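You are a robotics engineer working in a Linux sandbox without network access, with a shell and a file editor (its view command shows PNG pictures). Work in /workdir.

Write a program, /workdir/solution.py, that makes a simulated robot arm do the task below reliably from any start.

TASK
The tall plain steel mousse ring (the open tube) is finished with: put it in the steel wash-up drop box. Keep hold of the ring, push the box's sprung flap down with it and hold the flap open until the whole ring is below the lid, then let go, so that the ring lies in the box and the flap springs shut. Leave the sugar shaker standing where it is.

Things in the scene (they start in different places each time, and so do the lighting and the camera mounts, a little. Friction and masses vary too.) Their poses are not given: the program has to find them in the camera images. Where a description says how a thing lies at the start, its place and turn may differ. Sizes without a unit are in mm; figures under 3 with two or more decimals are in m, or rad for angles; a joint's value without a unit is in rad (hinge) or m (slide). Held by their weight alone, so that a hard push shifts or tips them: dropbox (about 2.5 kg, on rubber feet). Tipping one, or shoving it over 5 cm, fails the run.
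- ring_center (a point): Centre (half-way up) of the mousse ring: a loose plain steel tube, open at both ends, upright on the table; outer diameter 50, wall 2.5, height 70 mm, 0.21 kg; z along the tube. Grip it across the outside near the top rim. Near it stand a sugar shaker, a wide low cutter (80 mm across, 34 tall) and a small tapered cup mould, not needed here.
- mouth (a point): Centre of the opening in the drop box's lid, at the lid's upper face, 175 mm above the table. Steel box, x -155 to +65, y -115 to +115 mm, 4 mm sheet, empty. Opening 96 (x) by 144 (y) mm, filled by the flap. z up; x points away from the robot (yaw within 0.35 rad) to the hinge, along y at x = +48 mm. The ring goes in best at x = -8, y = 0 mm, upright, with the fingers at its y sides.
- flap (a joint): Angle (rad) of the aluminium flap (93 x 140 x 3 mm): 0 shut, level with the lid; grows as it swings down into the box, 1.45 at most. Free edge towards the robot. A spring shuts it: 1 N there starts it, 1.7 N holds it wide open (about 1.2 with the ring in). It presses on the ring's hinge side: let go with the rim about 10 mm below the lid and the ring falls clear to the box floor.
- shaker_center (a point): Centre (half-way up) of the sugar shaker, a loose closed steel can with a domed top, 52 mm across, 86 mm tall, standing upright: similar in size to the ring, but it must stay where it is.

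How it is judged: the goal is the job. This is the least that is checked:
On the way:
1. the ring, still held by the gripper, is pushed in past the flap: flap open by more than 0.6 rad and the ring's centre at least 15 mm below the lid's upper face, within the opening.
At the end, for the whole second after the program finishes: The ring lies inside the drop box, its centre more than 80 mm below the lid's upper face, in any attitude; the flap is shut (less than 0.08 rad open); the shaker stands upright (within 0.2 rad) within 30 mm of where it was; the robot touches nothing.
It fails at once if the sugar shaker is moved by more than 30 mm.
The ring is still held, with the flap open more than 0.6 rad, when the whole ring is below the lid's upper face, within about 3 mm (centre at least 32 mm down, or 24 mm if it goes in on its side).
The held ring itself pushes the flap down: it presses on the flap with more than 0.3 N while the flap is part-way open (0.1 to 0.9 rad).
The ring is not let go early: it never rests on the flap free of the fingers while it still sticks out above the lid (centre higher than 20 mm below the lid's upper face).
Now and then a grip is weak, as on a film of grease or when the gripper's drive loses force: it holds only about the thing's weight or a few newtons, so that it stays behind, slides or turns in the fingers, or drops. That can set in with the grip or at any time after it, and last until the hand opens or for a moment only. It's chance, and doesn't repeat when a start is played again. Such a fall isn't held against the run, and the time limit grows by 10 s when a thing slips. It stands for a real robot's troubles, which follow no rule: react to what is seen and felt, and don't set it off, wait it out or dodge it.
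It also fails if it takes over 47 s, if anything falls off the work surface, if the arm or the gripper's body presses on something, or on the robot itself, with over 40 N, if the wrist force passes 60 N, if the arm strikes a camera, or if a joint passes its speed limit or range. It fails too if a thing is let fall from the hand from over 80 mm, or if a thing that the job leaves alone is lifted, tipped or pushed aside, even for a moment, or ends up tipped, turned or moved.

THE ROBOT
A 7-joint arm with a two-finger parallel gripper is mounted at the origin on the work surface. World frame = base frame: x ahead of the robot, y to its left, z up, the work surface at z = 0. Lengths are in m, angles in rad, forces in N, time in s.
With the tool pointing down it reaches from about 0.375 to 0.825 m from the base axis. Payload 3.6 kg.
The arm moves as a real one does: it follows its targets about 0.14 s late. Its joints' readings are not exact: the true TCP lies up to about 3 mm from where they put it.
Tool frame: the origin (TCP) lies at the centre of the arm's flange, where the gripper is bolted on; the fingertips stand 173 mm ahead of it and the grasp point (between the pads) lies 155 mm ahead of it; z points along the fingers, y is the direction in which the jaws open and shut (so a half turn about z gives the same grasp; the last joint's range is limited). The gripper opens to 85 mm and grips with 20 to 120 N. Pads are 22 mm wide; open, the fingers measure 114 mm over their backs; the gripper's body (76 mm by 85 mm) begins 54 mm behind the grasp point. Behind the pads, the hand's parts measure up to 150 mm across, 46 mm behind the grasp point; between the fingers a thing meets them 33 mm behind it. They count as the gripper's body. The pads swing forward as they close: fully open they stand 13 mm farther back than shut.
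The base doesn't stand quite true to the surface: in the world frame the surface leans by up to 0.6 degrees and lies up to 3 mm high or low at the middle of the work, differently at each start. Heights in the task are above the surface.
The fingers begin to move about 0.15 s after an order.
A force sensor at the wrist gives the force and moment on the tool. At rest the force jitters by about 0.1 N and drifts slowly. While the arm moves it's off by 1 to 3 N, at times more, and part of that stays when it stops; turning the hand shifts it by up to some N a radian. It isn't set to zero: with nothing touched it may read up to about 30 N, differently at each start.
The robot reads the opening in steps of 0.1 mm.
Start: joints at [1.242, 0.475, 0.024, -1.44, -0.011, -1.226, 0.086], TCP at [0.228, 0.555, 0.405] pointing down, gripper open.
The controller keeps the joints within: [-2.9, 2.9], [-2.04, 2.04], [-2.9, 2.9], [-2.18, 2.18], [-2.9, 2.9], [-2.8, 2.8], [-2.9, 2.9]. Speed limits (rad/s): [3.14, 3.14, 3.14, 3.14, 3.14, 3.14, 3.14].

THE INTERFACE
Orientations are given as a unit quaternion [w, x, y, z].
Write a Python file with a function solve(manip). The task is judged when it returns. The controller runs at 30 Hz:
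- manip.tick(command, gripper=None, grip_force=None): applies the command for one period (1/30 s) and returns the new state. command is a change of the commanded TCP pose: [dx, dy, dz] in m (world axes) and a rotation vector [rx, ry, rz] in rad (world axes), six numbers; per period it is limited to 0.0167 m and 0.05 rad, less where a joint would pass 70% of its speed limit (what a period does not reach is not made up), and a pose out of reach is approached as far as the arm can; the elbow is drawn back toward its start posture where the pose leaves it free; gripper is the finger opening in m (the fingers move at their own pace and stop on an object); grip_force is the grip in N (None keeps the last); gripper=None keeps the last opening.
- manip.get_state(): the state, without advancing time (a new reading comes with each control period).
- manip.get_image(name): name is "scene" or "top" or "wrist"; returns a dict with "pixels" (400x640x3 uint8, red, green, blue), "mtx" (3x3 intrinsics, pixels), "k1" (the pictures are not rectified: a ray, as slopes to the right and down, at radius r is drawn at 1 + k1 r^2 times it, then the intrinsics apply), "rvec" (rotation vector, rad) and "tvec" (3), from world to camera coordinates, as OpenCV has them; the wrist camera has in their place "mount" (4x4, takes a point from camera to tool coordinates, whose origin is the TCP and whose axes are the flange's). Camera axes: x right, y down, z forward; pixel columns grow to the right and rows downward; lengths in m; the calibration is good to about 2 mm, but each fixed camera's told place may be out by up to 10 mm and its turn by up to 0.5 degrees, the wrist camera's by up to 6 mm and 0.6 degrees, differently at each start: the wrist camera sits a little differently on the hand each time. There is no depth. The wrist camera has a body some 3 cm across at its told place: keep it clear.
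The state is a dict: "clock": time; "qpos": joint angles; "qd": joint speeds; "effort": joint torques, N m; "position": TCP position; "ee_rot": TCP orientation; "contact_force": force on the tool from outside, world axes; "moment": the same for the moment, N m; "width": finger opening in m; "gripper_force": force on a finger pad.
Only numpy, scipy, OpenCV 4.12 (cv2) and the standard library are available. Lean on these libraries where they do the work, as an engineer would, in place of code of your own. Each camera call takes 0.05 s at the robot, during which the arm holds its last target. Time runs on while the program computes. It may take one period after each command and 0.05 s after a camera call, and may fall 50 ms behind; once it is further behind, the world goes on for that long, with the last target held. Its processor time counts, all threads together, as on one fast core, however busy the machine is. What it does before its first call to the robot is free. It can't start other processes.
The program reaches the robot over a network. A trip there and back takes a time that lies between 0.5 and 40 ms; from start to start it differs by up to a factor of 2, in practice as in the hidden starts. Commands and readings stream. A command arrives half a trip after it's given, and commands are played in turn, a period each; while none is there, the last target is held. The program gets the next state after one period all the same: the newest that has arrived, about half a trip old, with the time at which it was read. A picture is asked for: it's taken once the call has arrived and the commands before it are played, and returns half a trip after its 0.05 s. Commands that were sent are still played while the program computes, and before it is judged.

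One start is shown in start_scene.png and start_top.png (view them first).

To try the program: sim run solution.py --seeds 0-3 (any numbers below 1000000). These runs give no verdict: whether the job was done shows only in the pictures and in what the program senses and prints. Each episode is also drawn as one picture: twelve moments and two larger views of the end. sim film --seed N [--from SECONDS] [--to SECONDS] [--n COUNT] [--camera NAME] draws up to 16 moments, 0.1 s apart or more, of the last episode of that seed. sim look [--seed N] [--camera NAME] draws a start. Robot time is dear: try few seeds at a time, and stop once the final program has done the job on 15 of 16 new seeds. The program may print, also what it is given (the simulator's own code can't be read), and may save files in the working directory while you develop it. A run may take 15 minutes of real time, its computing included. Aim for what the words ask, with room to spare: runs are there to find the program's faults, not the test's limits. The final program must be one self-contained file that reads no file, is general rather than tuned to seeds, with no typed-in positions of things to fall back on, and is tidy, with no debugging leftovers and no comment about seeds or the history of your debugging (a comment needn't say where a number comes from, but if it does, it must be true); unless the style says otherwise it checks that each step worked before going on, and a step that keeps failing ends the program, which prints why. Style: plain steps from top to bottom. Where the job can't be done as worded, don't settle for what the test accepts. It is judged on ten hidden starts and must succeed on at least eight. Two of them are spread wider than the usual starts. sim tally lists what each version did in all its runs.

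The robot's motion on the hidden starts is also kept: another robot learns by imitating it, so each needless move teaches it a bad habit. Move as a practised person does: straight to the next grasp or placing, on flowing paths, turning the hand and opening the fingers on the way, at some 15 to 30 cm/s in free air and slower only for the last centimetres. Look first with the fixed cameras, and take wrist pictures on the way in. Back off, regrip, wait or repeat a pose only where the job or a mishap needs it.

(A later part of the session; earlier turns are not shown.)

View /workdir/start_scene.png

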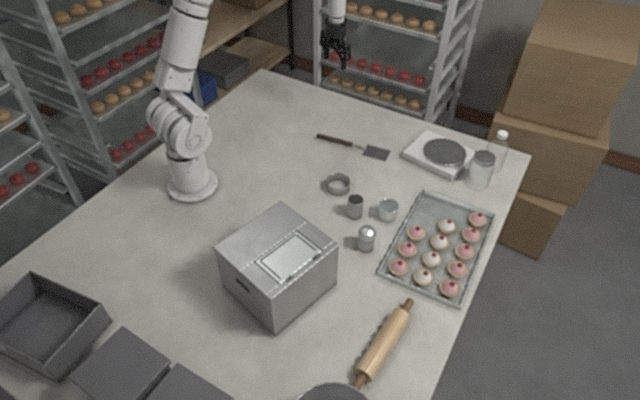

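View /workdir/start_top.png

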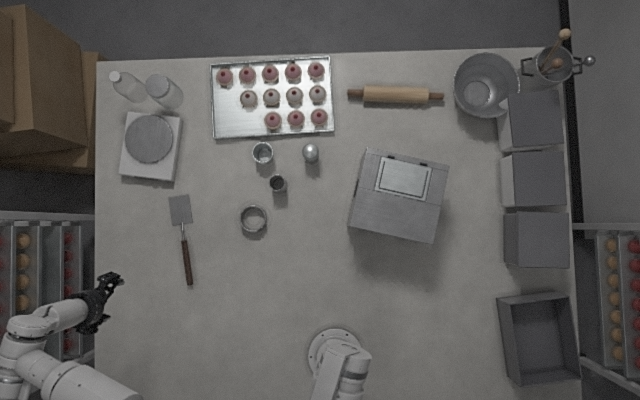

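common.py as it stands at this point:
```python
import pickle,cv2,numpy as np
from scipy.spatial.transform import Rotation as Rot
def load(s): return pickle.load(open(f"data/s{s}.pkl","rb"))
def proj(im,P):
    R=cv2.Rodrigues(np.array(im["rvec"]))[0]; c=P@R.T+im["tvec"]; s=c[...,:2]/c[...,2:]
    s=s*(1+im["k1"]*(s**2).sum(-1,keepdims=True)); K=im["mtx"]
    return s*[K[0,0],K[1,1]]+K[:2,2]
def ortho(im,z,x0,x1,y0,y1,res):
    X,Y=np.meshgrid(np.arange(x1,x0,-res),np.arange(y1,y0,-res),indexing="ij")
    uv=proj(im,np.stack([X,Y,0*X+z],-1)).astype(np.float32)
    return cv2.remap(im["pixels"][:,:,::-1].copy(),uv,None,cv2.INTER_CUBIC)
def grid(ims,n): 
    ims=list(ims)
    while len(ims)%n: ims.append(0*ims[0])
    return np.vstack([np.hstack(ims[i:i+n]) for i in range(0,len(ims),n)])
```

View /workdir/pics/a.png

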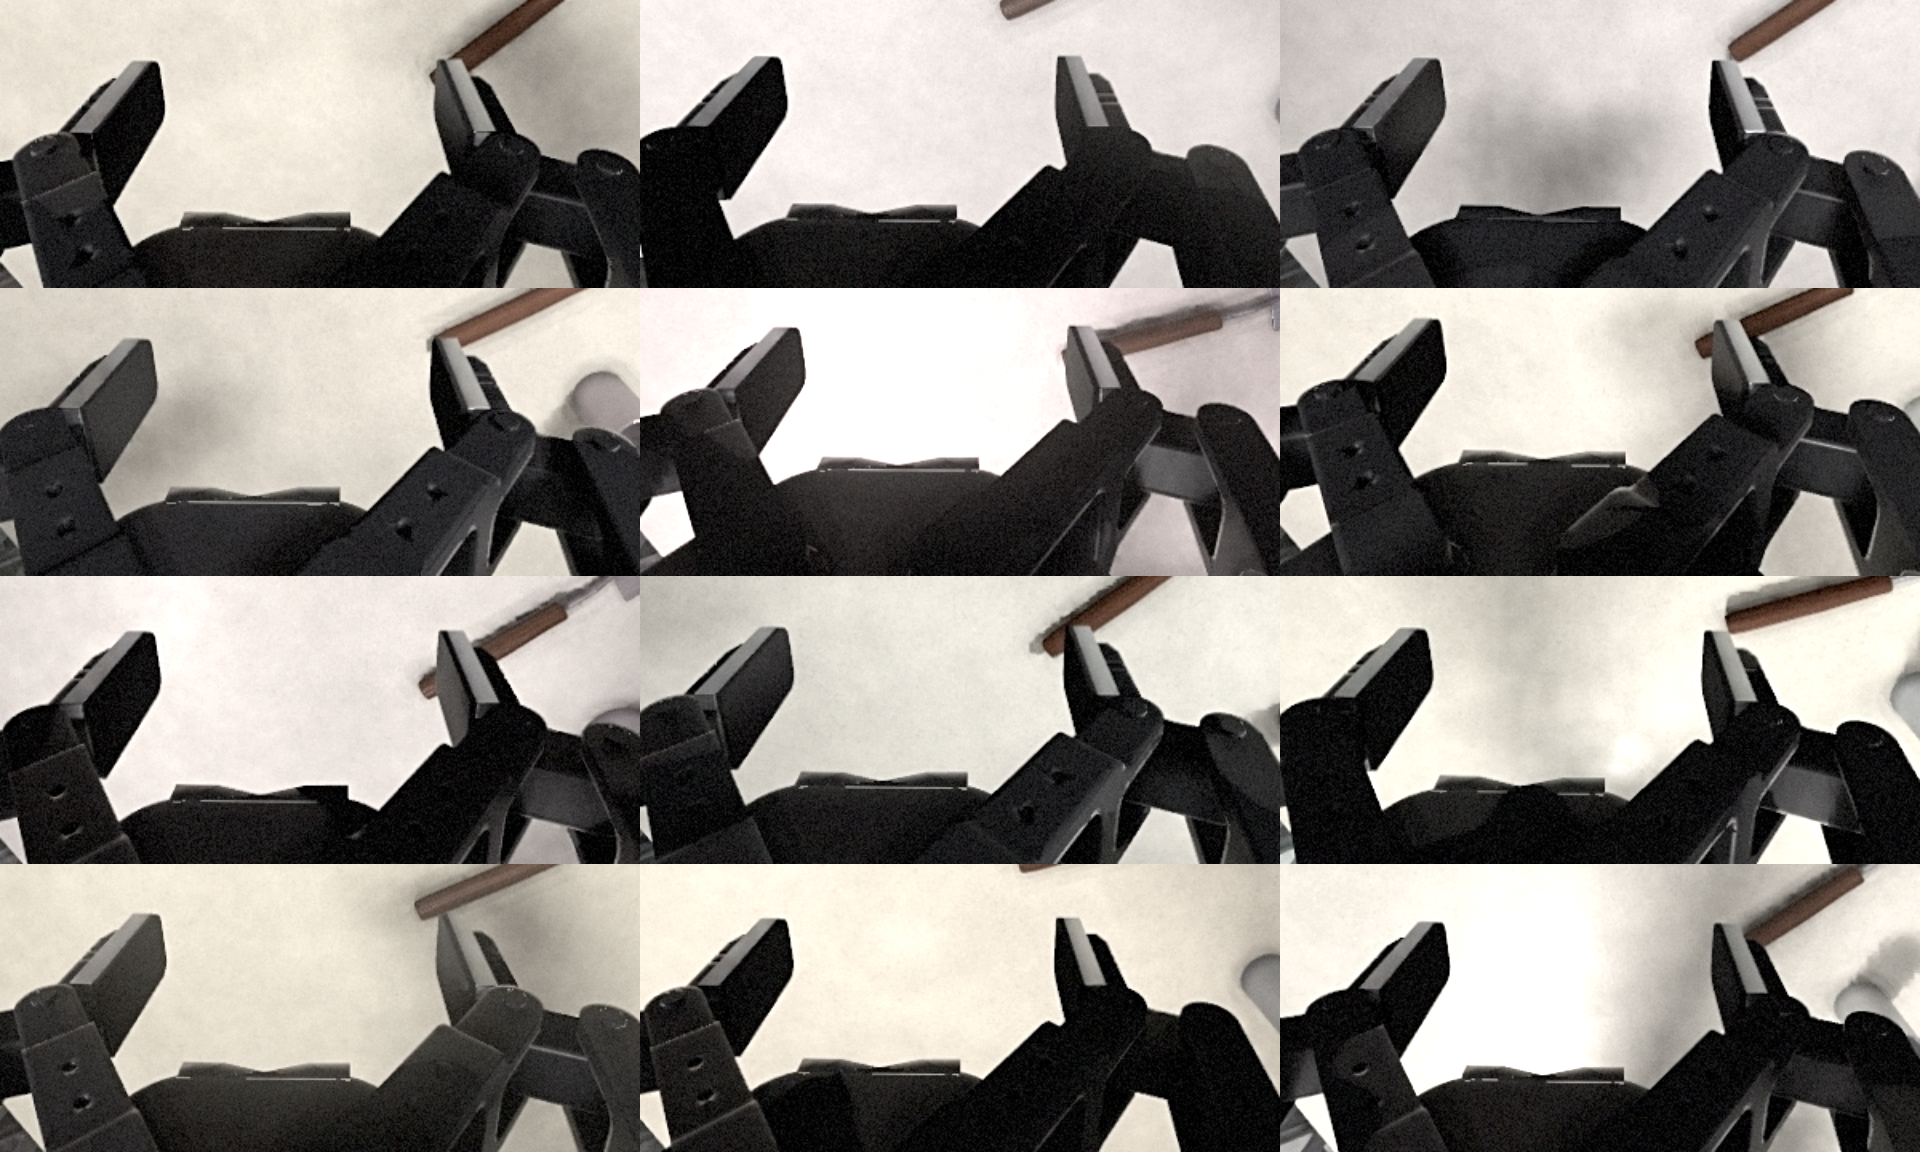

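```bash
cd /workdir; cat > per.py <<'E'
import cv2
import numpy as np
from scipy.spatial.transform import Rotation
cv2.setNumThreads(1)
RING_R, RING_BORE, RING_H = 0.025, 0.0225, 0.070
LID_Z = 0.175
UP = np.array([0.0, 0.0, 1.0])

class View:
    def __init__(self, image, pose=None):
        if pose is None:
            pose = np.eye(4)
            pose[:3, :3] = cv2.Rodrigues(np.asarray(image["rvec"], float))[0]
            pose[:3, 3] = image["tvec"]
            pose = np.linalg.inv(pose)
        self.pose, self.mtx, self.k1 = pose, np.asarray(image["mtx"]), image["k1"]
        self.pixels = np.asarray(image["pixels"])
        self.shade = np.log(cv2.cvtColor(self.pixels, cv2.COLOR_RGB2GRAY).astype(np.float32) + 8)
    def project(self, points):
        p = ((points - self.pose[:3, 3]).reshape(-1, 3) @ self.pose[:3, :3]).astype(np.float32).reshape(points.shape)
        x, y = p[..., 0] / p[..., 2], p[..., 1] / p[..., 2]
        k = 1 + self.k1 * (x * x + y * y)
        (fx, _, cx), (_, fy, cy) = self.mtx[:2].tolist()
        return np.float32(fx * k * x + cx), np.float32(fy * k * y + cy)
    def sample(self, points, layer=None):
        return cv2.remap(self.shade if layer is None else layer, *self.project(points), cv2.INTER_LINEAR, borderMode=cv2.BORDER_REPLICATE)

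def plane(z, step):
    x, y = np.meshgrid(np.arange(0.15, 0.85, step), np.arange(-0.62, 0.62, step), indexing="ij")
    return np.dstack([x, y, np.full_like(x, z)])

def search(score, guess, span, count, rounds=4):
    best, span = np.array(guess, float), np.array(span, float)
    count = np.array(count)
    for _ in range(rounds):
        axes = [np.linspace(-s, s, n) for s, n in zip(span, count)]
        trials = best + np.stack(np.meshgrid(*axes), -1).reshape(-1, len(best))
        scores = score(trials)
        best = trials[scores.argmax()]
        span, count = 2*span / np.maximum(count - 1, 4), np.minimum(count, 5)
    return best, float(scores.max())

def calibrate(image, width):
    view = View(image, np.array(image["mount"]))
    dark, light = [], []
    for y in (-width / 2, width / 2):
        for a, b, out in (((-0.010, y, 0.160), (0.010, y, 0.160), (0, 0, 0.002)),
                          ((-0.011, y, 0.135), (-0.011, y, 0.158), (-0.001, 0, 0)),
                          ((0.011, y, 0.128), (0.011, y, 0.158), (0.001, 0, 0)),
                          ((0.011, y, 0.160), (0.011, 1.13*y, 0.160), (0, 0, 0.0015))):
            edge = np.linspace(a, b, 8)
            dark.append(edge - out); light.append(edge + out)
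    dark, light = np.vstack(dark), np.vstack(light)
    def score(t):
        return np.tanh((view.sample(light - t[:, None]) - view.sample(dark - t[:, None])) / 1.0).mean(1)
    t, s = search(score, (0, 0, 0), (0.008,) * 3, (13, 13, 9))
    return t, s, (dark+light)/2

def flap_marks():
    line = np.vstack([np.linspace((-0.036, -0.061, 0), (0.036, -0.061, 0), 14), np.linspace((-0.036, 0.061, 0), (0.036, 0.061, 0), 14), np.linspace((-0.038, -0.058, 0), (-0.038, 0.058, 0), 20)])
    return line

def find_box(top):
    step = 0.0025
    grid = plane(LID_Z, step)
    marks = cv2.morphologyEx(top.sample(grid), cv2.MORPH_BLACKHAT, np.ones((5, 5), np.uint8))
    marks = cv2.GaussianBlur(np.minimum(marks, 0.4), (0, 0), 0.8)
    drawing = np.zeros((181, 181), np.float32)
    cv2.polylines(drawing, [np.array([(-61, 38), (-61, -38), (61, -38), (61, 38)]) + 90], False, 1, 2)
    for y in (-45, 45):
        cv2.rectangle(drawing, (y + 80, 137), (y + 100, 145), 1, -1)
    drawing = cv2.GaussianBlur(drawing, (0, 0), 2.2)
    best = (-1,)
    for yaw in np.arange(-0.6, 0.61, 0.06):
        turned = cv2.warpAffine(drawing, cv2.getRotationMatrix2D((90, 90), np.degrees(yaw), 0.001 / step), (181, 181))[56:125, 56:125]
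        _, match, _, (col, row) = cv2.minMaxLoc(cv2.matchTemplate(marks, turned, cv2.TM_CCOEFF_NORMED))
        best = max(best, (match, *grid[row + 34, col + 34, :2], yaw))
    return best

def find_things(top):
    step = 0.002
    grid = plane(RING_H, step)
    shade = cv2.GaussianBlur(top.sample(grid), (0, 0), 0.6)
    gx, gy = cv2.Sobel(shade, -1, 1, 0) / 8, cv2.Sobel(shade, -1, 0, 1) / 8
    size = np.sqrt(gx * gx + gy * gy + 0.03 ** 2)
    gx, gy = gx / size, gy / size
    v, u = np.mgrid[-22:23, -22:23]
    r, a = np.hypot(u, v), np.arctan2(v, u)
    def around(radius, c, s, k):
        w = np.maximum(0, 1 - abs(r - radius / step)); w /= w.sum()
        return cv2.filter2D(c, -1, w * np.cos(k * a)) + cv2.filter2D(s, -1, w * np.sin(k * a))
    colour = cv2.blur(top.sample(grid, top.pixels), (13, 13))
    grey = cv2.cvtColor(colour, cv2.COLOR_RGB2HSV)[..., 1] < 32
    def peaks(m, least):
        m = m * grey
        at = (m == cv2.dilate(m, np.ones((41, 41), np.uint8))) & (m > least)
        o = np.argsort(-m[at])
        return np.c_[grid[at][o][:, :2], m[at][o]]
    bore = around(0.022, gx, gy, 1)
    rnd = np.max([around(R, gx * gx - gy * gy, 2 * gx * gy, 2) for R in (0.0235, 0.028, 0.0375)], 0)
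    return peaks(bore, 0.6), peaks(rnd, 0.5)
E
cat > v3.py <<'E'
from common import *
from per import *
import time
np.set_printoptions(precision=3,suppress=True,linewidth=200)
ims=[];acc=0
for s in range(24):
    d=load(s); top=View(d["top"]); t0=time.time(); b=find_box(top); t1=time.time(); r,o=find_things(top); t2=time.time(); t,sc,e=calibrate(d["wrist"],0.0854); t3=time.time()
    print(s,np.array(b),"ring",r[0],r[1:3,2],"round",o[:7,2],"cal",t*1000,round(sc,2),np.diff([t0,t1,t2,t3]))
    v=View(d["wrist"],d["wrist"]["mount"]); im=cv2.convertScaleAbs(cv2.resize(v.pixels[230:350,130:450,::-1],None,fx=3,fy=3),alpha=1.8)
    for x,y in zip(*v.project(e-t)): cv2.circle(im,(int((x-129.5)*3),int((y-229.5)*3)),1,(0,0,255),-1)
    ims.append(im)
    X,Y=np.meshgrid(np.arange(0.1,-0.18,-0.0005),np.arange(.14,-.14,-0.0005),indexing="ij")
    c,n=np.cos(b[3]),np.sin(b[3]); acc=acc+top.sample(np.dstack([b[1]+c*X-n*Y,b[2]+n*X+c*Y,0*X+LID_Z]))
cv2.imwrite("pics/a.png",grid(ims[:8],2)); cv2.imwrite("pics/b.png",cv2.normalize(acc,None,0,255,cv2.NORM_MINMAX))
E
python3 v3.py
```

View /workdir/pics/a.png

View /workdir/pics/b.png

```text
0 [ 0.753  0.58  -0.323 -0.36 ] ring [0.468 0.17  0.97 ] [0.699 0.645] round [0.866 0.853 0.73  0.727 0.718 0.667 0.641] cal [ 3.333 -2.833  6.25 ] 0.5 [0.085 0.069 0.007]
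1 [ 0.715  0.545 -0.153  0.3  ] ring [0.452 0.17  0.965] [0.785] round [0.889 0.838 0.715 0.709 0.68  0.641 0.637] cal [3.167 3.333 5.25 ] 0.55 [0.043 0.068 0.007]
2 [ 0.864  0.485 -0.233 -0.3  ] ring [0.64  0.016 0.979] [0.657 0.613] round [0.949 0.926 0.832 0.789 0.734 0.692 0.682] cal [ 4.833 -1.167  5.   ] 0.61 [0.042 0.065 0.007]
3 [ 0.752  0.425 -0.193  0.06 ] ring [0.39  0.286 0.975] [0.662 0.626] round [0.888 0.851 0.837 0.716 0.697 0.635 0.616] cal [-0.333 -0.833  6.   ] 0.62 [0.043 0.066 0.006]
4 [ 0.78   0.54  -0.248 -0.3  ] ring [ 0.61  -0.024  0.953] [0.778 0.609] round [0.851 0.819 0.706 0.666 0.628 0.621 0.581] cal [-1.5   -1.667  1.   ] 0.41 [0.045 0.067 0.007]
5 [ 0.805  0.593 -0.193 -0.18 ] ring [0.588 0.242 0.975] [0.633] round [0.874 0.862 0.787 0.73  0.728 0.656 0.608] cal [-3.667 -2.333  1.5  ] 0.49 [0.047 0.066 0.006]
6 [ 0.769  0.503 -0.17  -0.06 ] ring [0.56  0.138 0.926] [0.658 0.61 ] round [0.864 0.73  0.635 0.63  0.607 0.588 0.582] cal [-0.667 -2.833  7.   ] 0.48 [0.048 0.064 0.008]
7 [ 0.841  0.53  -0.235 -0.18 ] ring [ 0.512 -0.01   0.979] [0.7   0.687] round [0.879 0.864 0.863 0.766 0.719 0.718 0.713] cal [0.167 0.833 4.25 ] 0.6 [0.044 0.062 0.006]
8 [ 0.809  0.523 -0.103  0.18 ] ring [0.42  0.266 0.971] [0.674 0.639] round [0.877 0.786 0.765 0.762 0.622 0.584 0.582] cal [1.    1.333 4.5  ] 0.54 [0.042 0.061 0.005]
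9 [ 0.795  0.648 -0.178 -0.3  ] ring [0.44  0.14  0.983] [0.785 0.671] round [0.872 0.856 0.826 0.764 0.72  0.706 0.706] cal [-0.167 -3.167  2.5  ] 0.38 [0.043 0.062 0.007]
10 [ 0.709  0.588 -0.298 -0.24 ] ring [0.416 0.278 0.947] [0.723 0.628] round [0.827 0.82  0.679 0.662 0.65  0.65  0.645] cal [3.833 3.    0.5  ] 0.59 [0.042 0.064 0.006]
11 [ 0.778  0.58  -0.315 -0.3  ] ring [0.35  0.26  0.972] [0.829 0.607] round [0.895 0.868 0.758 0.724 0.668 0.612 0.582] cal [ 4.333 -2.5    1.5  ] 0.55 [0.046 0.068 0.006]
12 [ 0.616  0.48  -0.28   0.18 ] ring [0.564 0.338 0.977] [0.792 0.711] round [0.852 0.835 0.819 0.792 0.784 0.733 0.683] cal [-2.333 -0.167  6.   ] 0.58 [0.044 0.069 0.006]
13 [ 0.814  0.498 -0.188 -0.18 ] ring [0.632 0.004 0.965] [0.69  0.656] round [0.82  0.813 0.784 0.766 0.752 0.749 0.696] cal [ 0.667 -3.5    8.   ] 0.53 [0.043 0.063 0.006]
14 [ 0.659  0.508 -0.313  0.24 ] ring [0.406 0.308 0.977] [0.696 0.66 ] round [0.952 0.911 0.799 0.779 0.755 0.692 0.67 ] cal [ 2.5   -2.167  3.75 ] 0.44 [0.042 0.061 0.006]
15 [ 0.508  0.528 -0.315 -0.3  ] ring [ 0.54 -0.05  0.96] [0.6] round [0.962 0.761 0.746 0.71  0.657 0.643 0.634] cal [-0.667  5.     9.5  ] 0.45 [0.043 0.066 0.006]
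16 [ 0.617  0.485 -0.313 -0.12 ] ring [0.5   0.21  0.979] [0.746 0.627] round [0.918 0.896 0.731 0.699 0.663 0.626 0.618] cal [5.5 0.  6. ] 0.36 [0.043 0.063 0.006]
17 [ 0.832  0.57  -0.238 -0.12 ] ring [0.416 0.206 0.961] [0.692 0.651] round [0.792 0.788 0.787 0.768 0.752 0.729 0.677] cal [-2.833  0.333  7.25 ] 0.56 [0.044 0.062 0.005]
18 [ 0.759  0.47  -0.203 -0.3  ] ring [0.438 0.186 0.922] [0.641] round [0.88  0.808 0.763 0.75  0.701 0.7   0.678] cal [ 2.    -1.833  6.   ] 0.46 [0.04  0.061 0.006]
19 [ 0.701  0.623 -0.195 -0.3  ] ring [0.482 0.066 0.959] [0.671 0.643] round [0.817 0.713 0.705 0.685 0.673 0.663 0.645] cal [1.5   2.667 6.5  ] 0.48 [0.04  0.058 0.005]
20 [ 0.741  0.575 -0.308 -0.   ] ring [0.478 0.272 0.976] [0.61] round [0.916 0.887 0.771 0.739 0.713 0.684 0.66 ] cal [-0.667 -1.     4.   ] 0.48 [0.039 0.057 0.005]
21 [ 0.789  0.513 -0.123 -0.3  ] ring [0.442 0.158 0.949] [0.664 0.655] round [0.862 0.838 0.834 0.831 0.82  0.794 0.778] cal [-1.667 -0.667  7.5  ] 0.64 [0.04  0.059 0.006]
22 [ 0.863  0.63  -0.223  0.12 ] ring [0.45  0.116 0.975] [0.816 0.657] round [0.858 0.833 0.82  0.791 0.773 0.749 0.716] cal [ 3.   -1.5   2.25] 0.57 [0.042 0.062 0.006]
23 [ 0.728  0.475 -0.118 -0.3  ] ring [0.484 0.21  0.981] [0.699] round [0.915 0.88  0.84  0.82  0.784 0.752 0.738] cal [ 1.333 -1.167  7.5  ] 0.56 [0.04  0.059 0.005]
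[ WARN:0@3.217] global loadsave.cpp:1063 imwrite_ Unsupported depth image for selected encoder is fallbacked to CV_8U.
```

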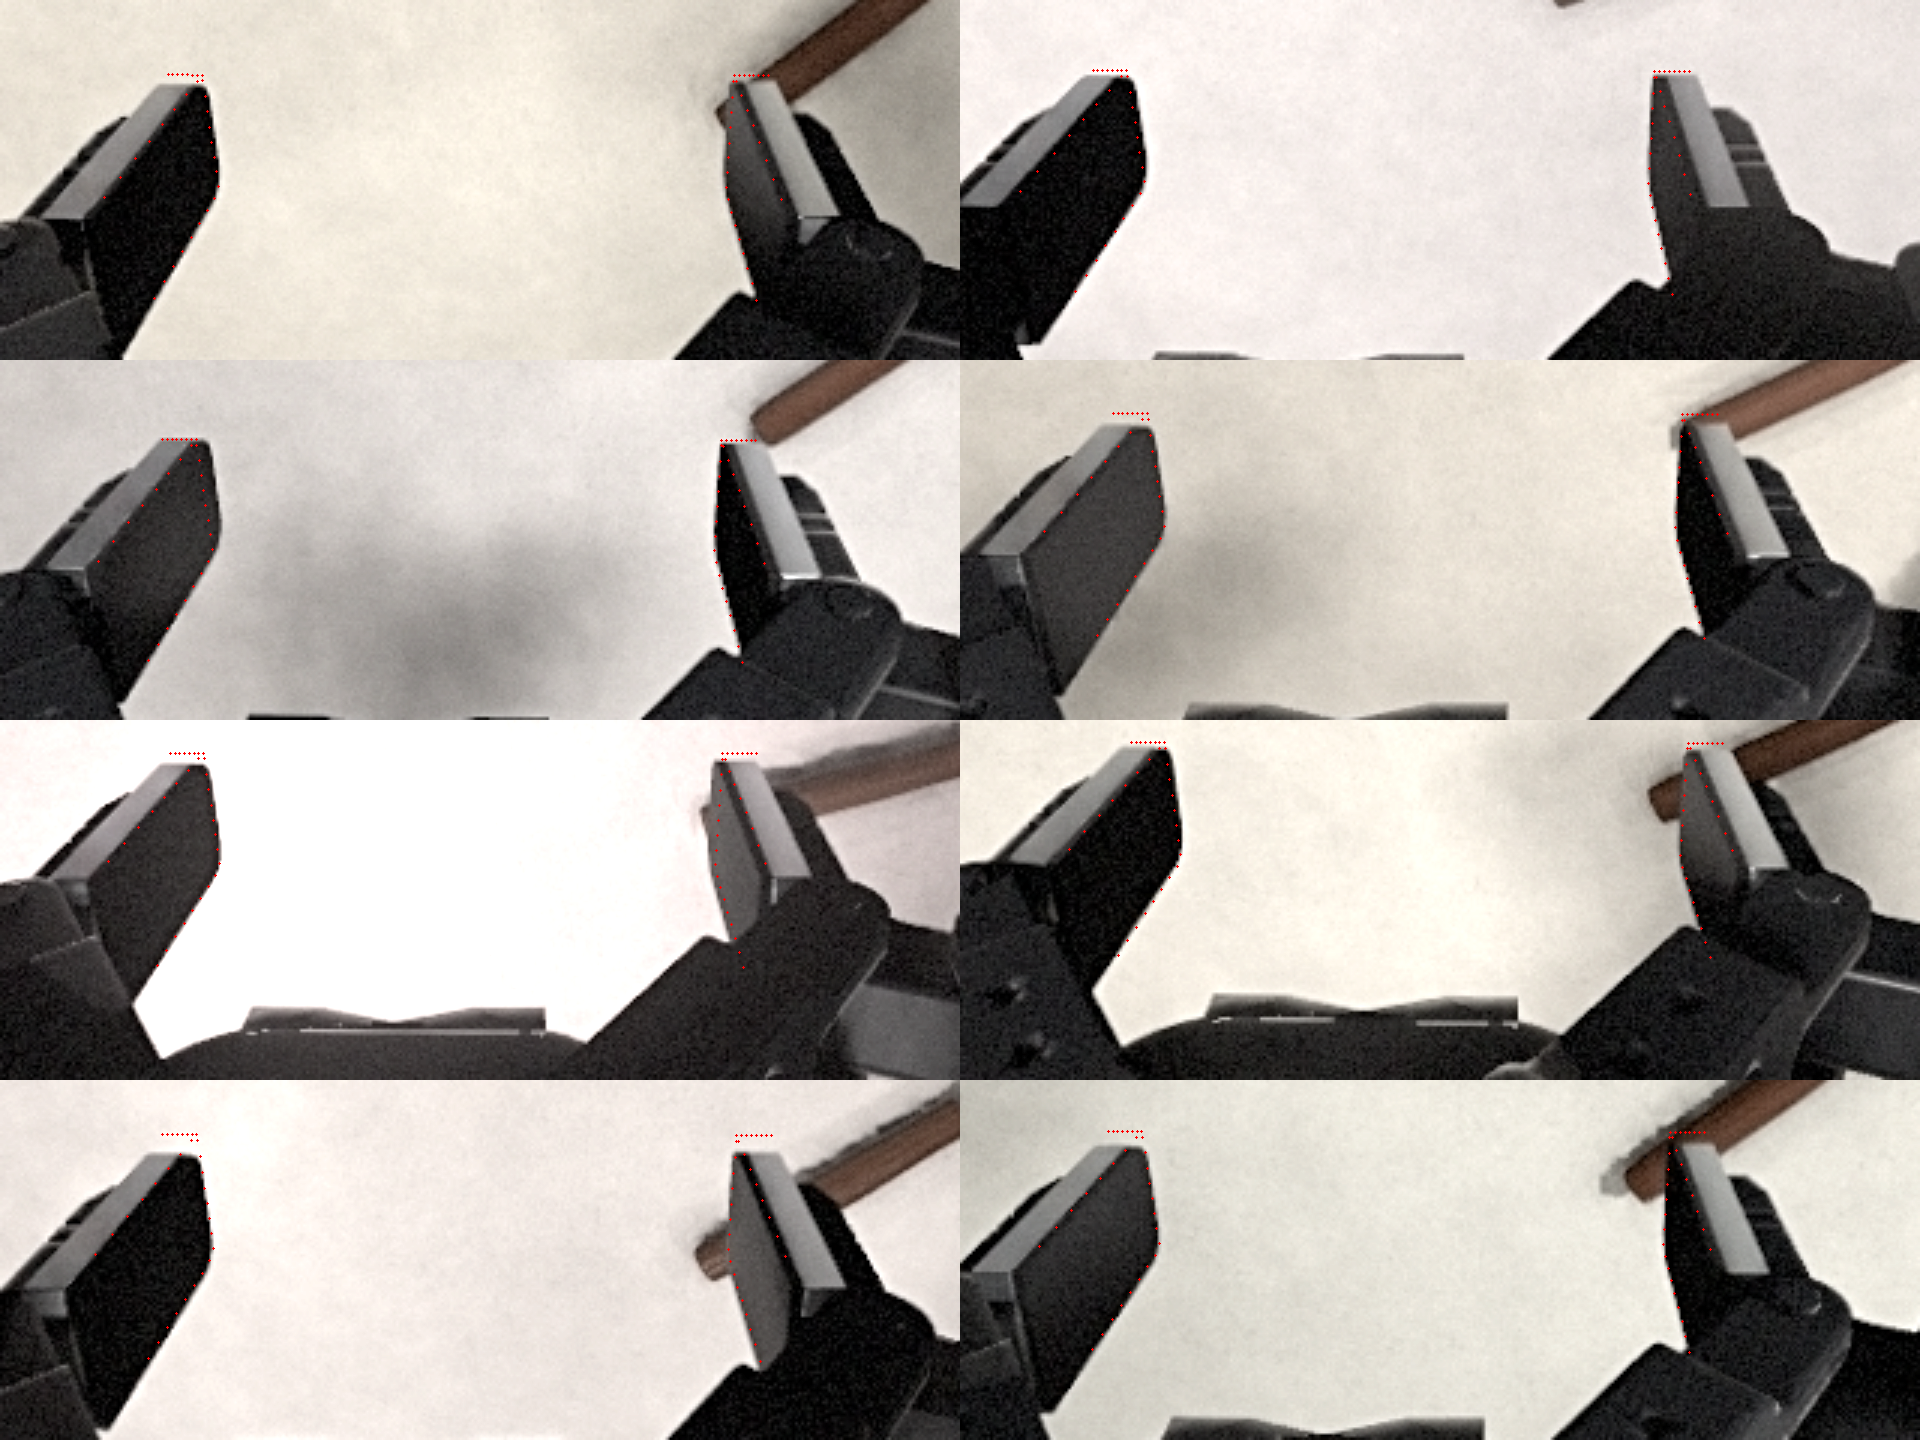

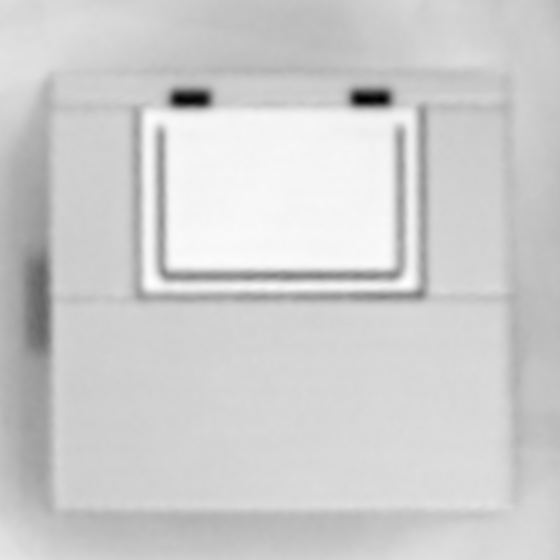

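```bash
cd /workdir; cat > v4.py <<'E'
from common import *
from per import *
import itertools
np.set_printoptions(precision=2,suppress=True,linewidth=200)
V=[View(load(s)["wrist"],load(s)["wrist"]["mount"]) for s in range(24)]
G=[cv2.GaussianBlur(np.exp(v.shade),(0,0),1.0) for v in V]; G=[g/np.median(g) for g in G]
def cal(i,h,w,z):
    dark, light = [], []
    for y in (-h,h):
        for a, b, out in (((-0.008, y, z), (0.008, y, z), (0, -0.012*y, 0)),
                          ((-w, y, z-0.025), (-w, y, z-0.003), (0, -0.012*y, 0)),
                          ((w, y, z-0.030), (w, y, z-0.003), (0, 0.012*y, 0)),
                          ((w, 1.02*y, z), (w, 1.13*y, z), (0.0006, 0, 0))):
            edge = np.linspace(a, b, 8); dark.append(edge - out); light.append(edge + out)
    dark, light = np.vstack(dark), np.vstack(light); v=V[i]
    t,s=search(lambda t:np.tanh((v.sample(light - t[:, None],G[i]) - v.sample(dark - t[:, None],G[i]))/0.5).mean(1),(0,0,0),(0.008,)*3,(17,17,9))
    return t,s,(dark+light)/2
out=[]
for h,w,z in itertools.product((.0427,.0432,.0437,.0442),(.009,.0095,.010,.0105,.011),(.156,.158,.160)):
    r=[cal(i,h,w,z) for i in range(24)]; T=np.array([a[0] for a in r])*1000
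    out.append((np.mean([a[1] for a in r]),h,w,z,T.mean(0),T.std(0)))
out.sort(key=lambda o:-o[0])
for o in out[:24]: print("%.3f"%o[0],*o[1:])
o=min(out[:24],key=lambda o:np.linalg.norm(o[4])); print(o); ims=[]
for i in range(24):
    t,s,e=cal(i,*o[1:4]); print(t*1000,round(s,2),end="; ")
    im=cv2.convertScaleAbs(cv2.resize(V[i].pixels[235:330,140:440,::-1],None,fx=3,fy=3),alpha=1.8)
    for x,y in zip(*V[i].project(e-t)): cv2.circle(im,(int((x-139.5)*3),int((y-234.5)*3)),1,(0,0,255),-1)
    ims.append(im)
cv2.imwrite("pics/a.png",grid(ims[:8],2))
E
python3 v4.py
```

View /workdir/pics/a.png

```text
0.497 0.0437 0.01 0.158 [ 4.34 -0.08 -1.69] [2.42 2.17 2.57]
0.497 0.0437 0.01 0.16 [ 4.34 -0.08  0.31] [2.42 2.17 2.57]
0.496 0.0442 0.01 0.158 [ 5.26  0.13 -3.26] [2.45 2.17 2.62]
0.496 0.0442 0.01 0.16 [ 5.26  0.13 -1.26] [2.45 2.17 2.62]
0.495 0.0432 0.01 0.156 [ 3.42 -0.28 -2.06] [2.38 2.14 2.55]
0.495 0.0432 0.01 0.158 [ 3.42 -0.28 -0.06] [2.38 2.14 2.55]
0.495 0.0432 0.01 0.16 [ 3.42 -0.28  1.94] [2.38 2.14 2.55]
0.495 0.0427 0.0095 0.156 [ 2.5  -0.5  -0.91] [2.37 2.12 2.53]
0.495 0.0427 0.0095 0.158 [ 2.5  -0.5   1.09] [2.37 2.12 2.53]
0.495 0.0427 0.0095 0.16 [ 2.5  -0.5   3.09] [2.37 2.12 2.53]
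0.494 0.0437 0.01 0.156 [ 4.24 -0.16 -3.5 ] [2.52 2.2  2.24]
0.492 0.0442 0.01 0.156 [ 5.06 -0.03 -4.89] [2.78 2.29 2.08]
0.492 0.0427 0.01 0.16 [ 2.53 -0.49  3.51] [2.35 2.12 2.51]
0.491 0.0432 0.0095 0.156 [ 3.43 -0.31 -2.48] [2.38 2.15 2.58]
0.491 0.0432 0.0095 0.158 [ 3.43 -0.31 -0.48] [2.38 2.15 2.58]
0.491 0.0432 0.0095 0.16 [ 3.43 -0.31  1.52] [2.38 2.15 2.58]
0.490 0.0427 0.01 0.156 [ 2.44 -0.56 -0.32] [2.41 2.21 2.81]
0.490 0.0427 0.01 0.158 [ 2.44 -0.56  1.68] [2.41 2.21 2.81]
0.486 0.0442 0.0105 0.158 [ 5.26  0.13 -2.77] [2.44 2.2  2.64]
0.486 0.0442 0.0105 0.16 [ 5.26  0.13 -0.77] [2.44 2.2  2.64]
0.485 0.0437 0.0095 0.158 [ 4.3  -0.1  -2.04] [2.41 2.15 2.6 ]
0.485 0.0437 0.0095 0.16 [ 4.3  -0.1  -0.04] [2.41 2.15 2.6 ]
0.484 0.0437 0.0095 0.156 [ 3.92 -0.41 -3.28] [3.26 2.65 3.26]
0.482 0.0442 0.0105 0.156 [ 5.07 -0.01 -4.44] [2.76 2.29 2.14]
(np.float64(0.49008063847819966), 0.0427, 0.01, 0.156, array([ 2.44, -0.56, -0.32]), array([2.41, 2.21, 2.81]))
[ 5.   -2.62  0.75] 0.43; [ 4.12  3.37 -0.75] 0.57; [ 5.88 -1.63 -2.5 ] 0.53; [ 1.5  -1.    1.25] 0.43; [ 1.   -0.75 -6.5 ] 0.49; [-2.5  -2.   -4.75] 0.41; [-0.25 -4.12  6.5 ] 0.45; [2.25 0.75 0.  ] 0.43; [ 3.12  1.5  -0.75] 0.56; [ 1.75 -3.12 -0.25] 0.39; [ 5.25  3.   -4.25] 0.57; [ 6.5  -2.38 -3.75] 0.52; [-0.38 -0.25  1.75] 0.5; [ 1.75 -3.75  0.75] 0.53; [ 4.38 -2.12 -0.5 ] 0.45; [0.63 4.63 2.  ] 0.5; [4.75 0.25 1.5 ] 0.49; [-2.   0.5  1.5] 0.48; [ 4.88 -1.38  2.25] 0.45; [ 3.    2.38 -1.75] 0.49; [ 1.5  -0.88  0.5 ] 0.45; [-0.38 -1.   -0.5 ] 0.56; [ 4.   -1.63 -3.5 ] 0.51; [ 2.75 -1.25  3.25] 0.55;
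```

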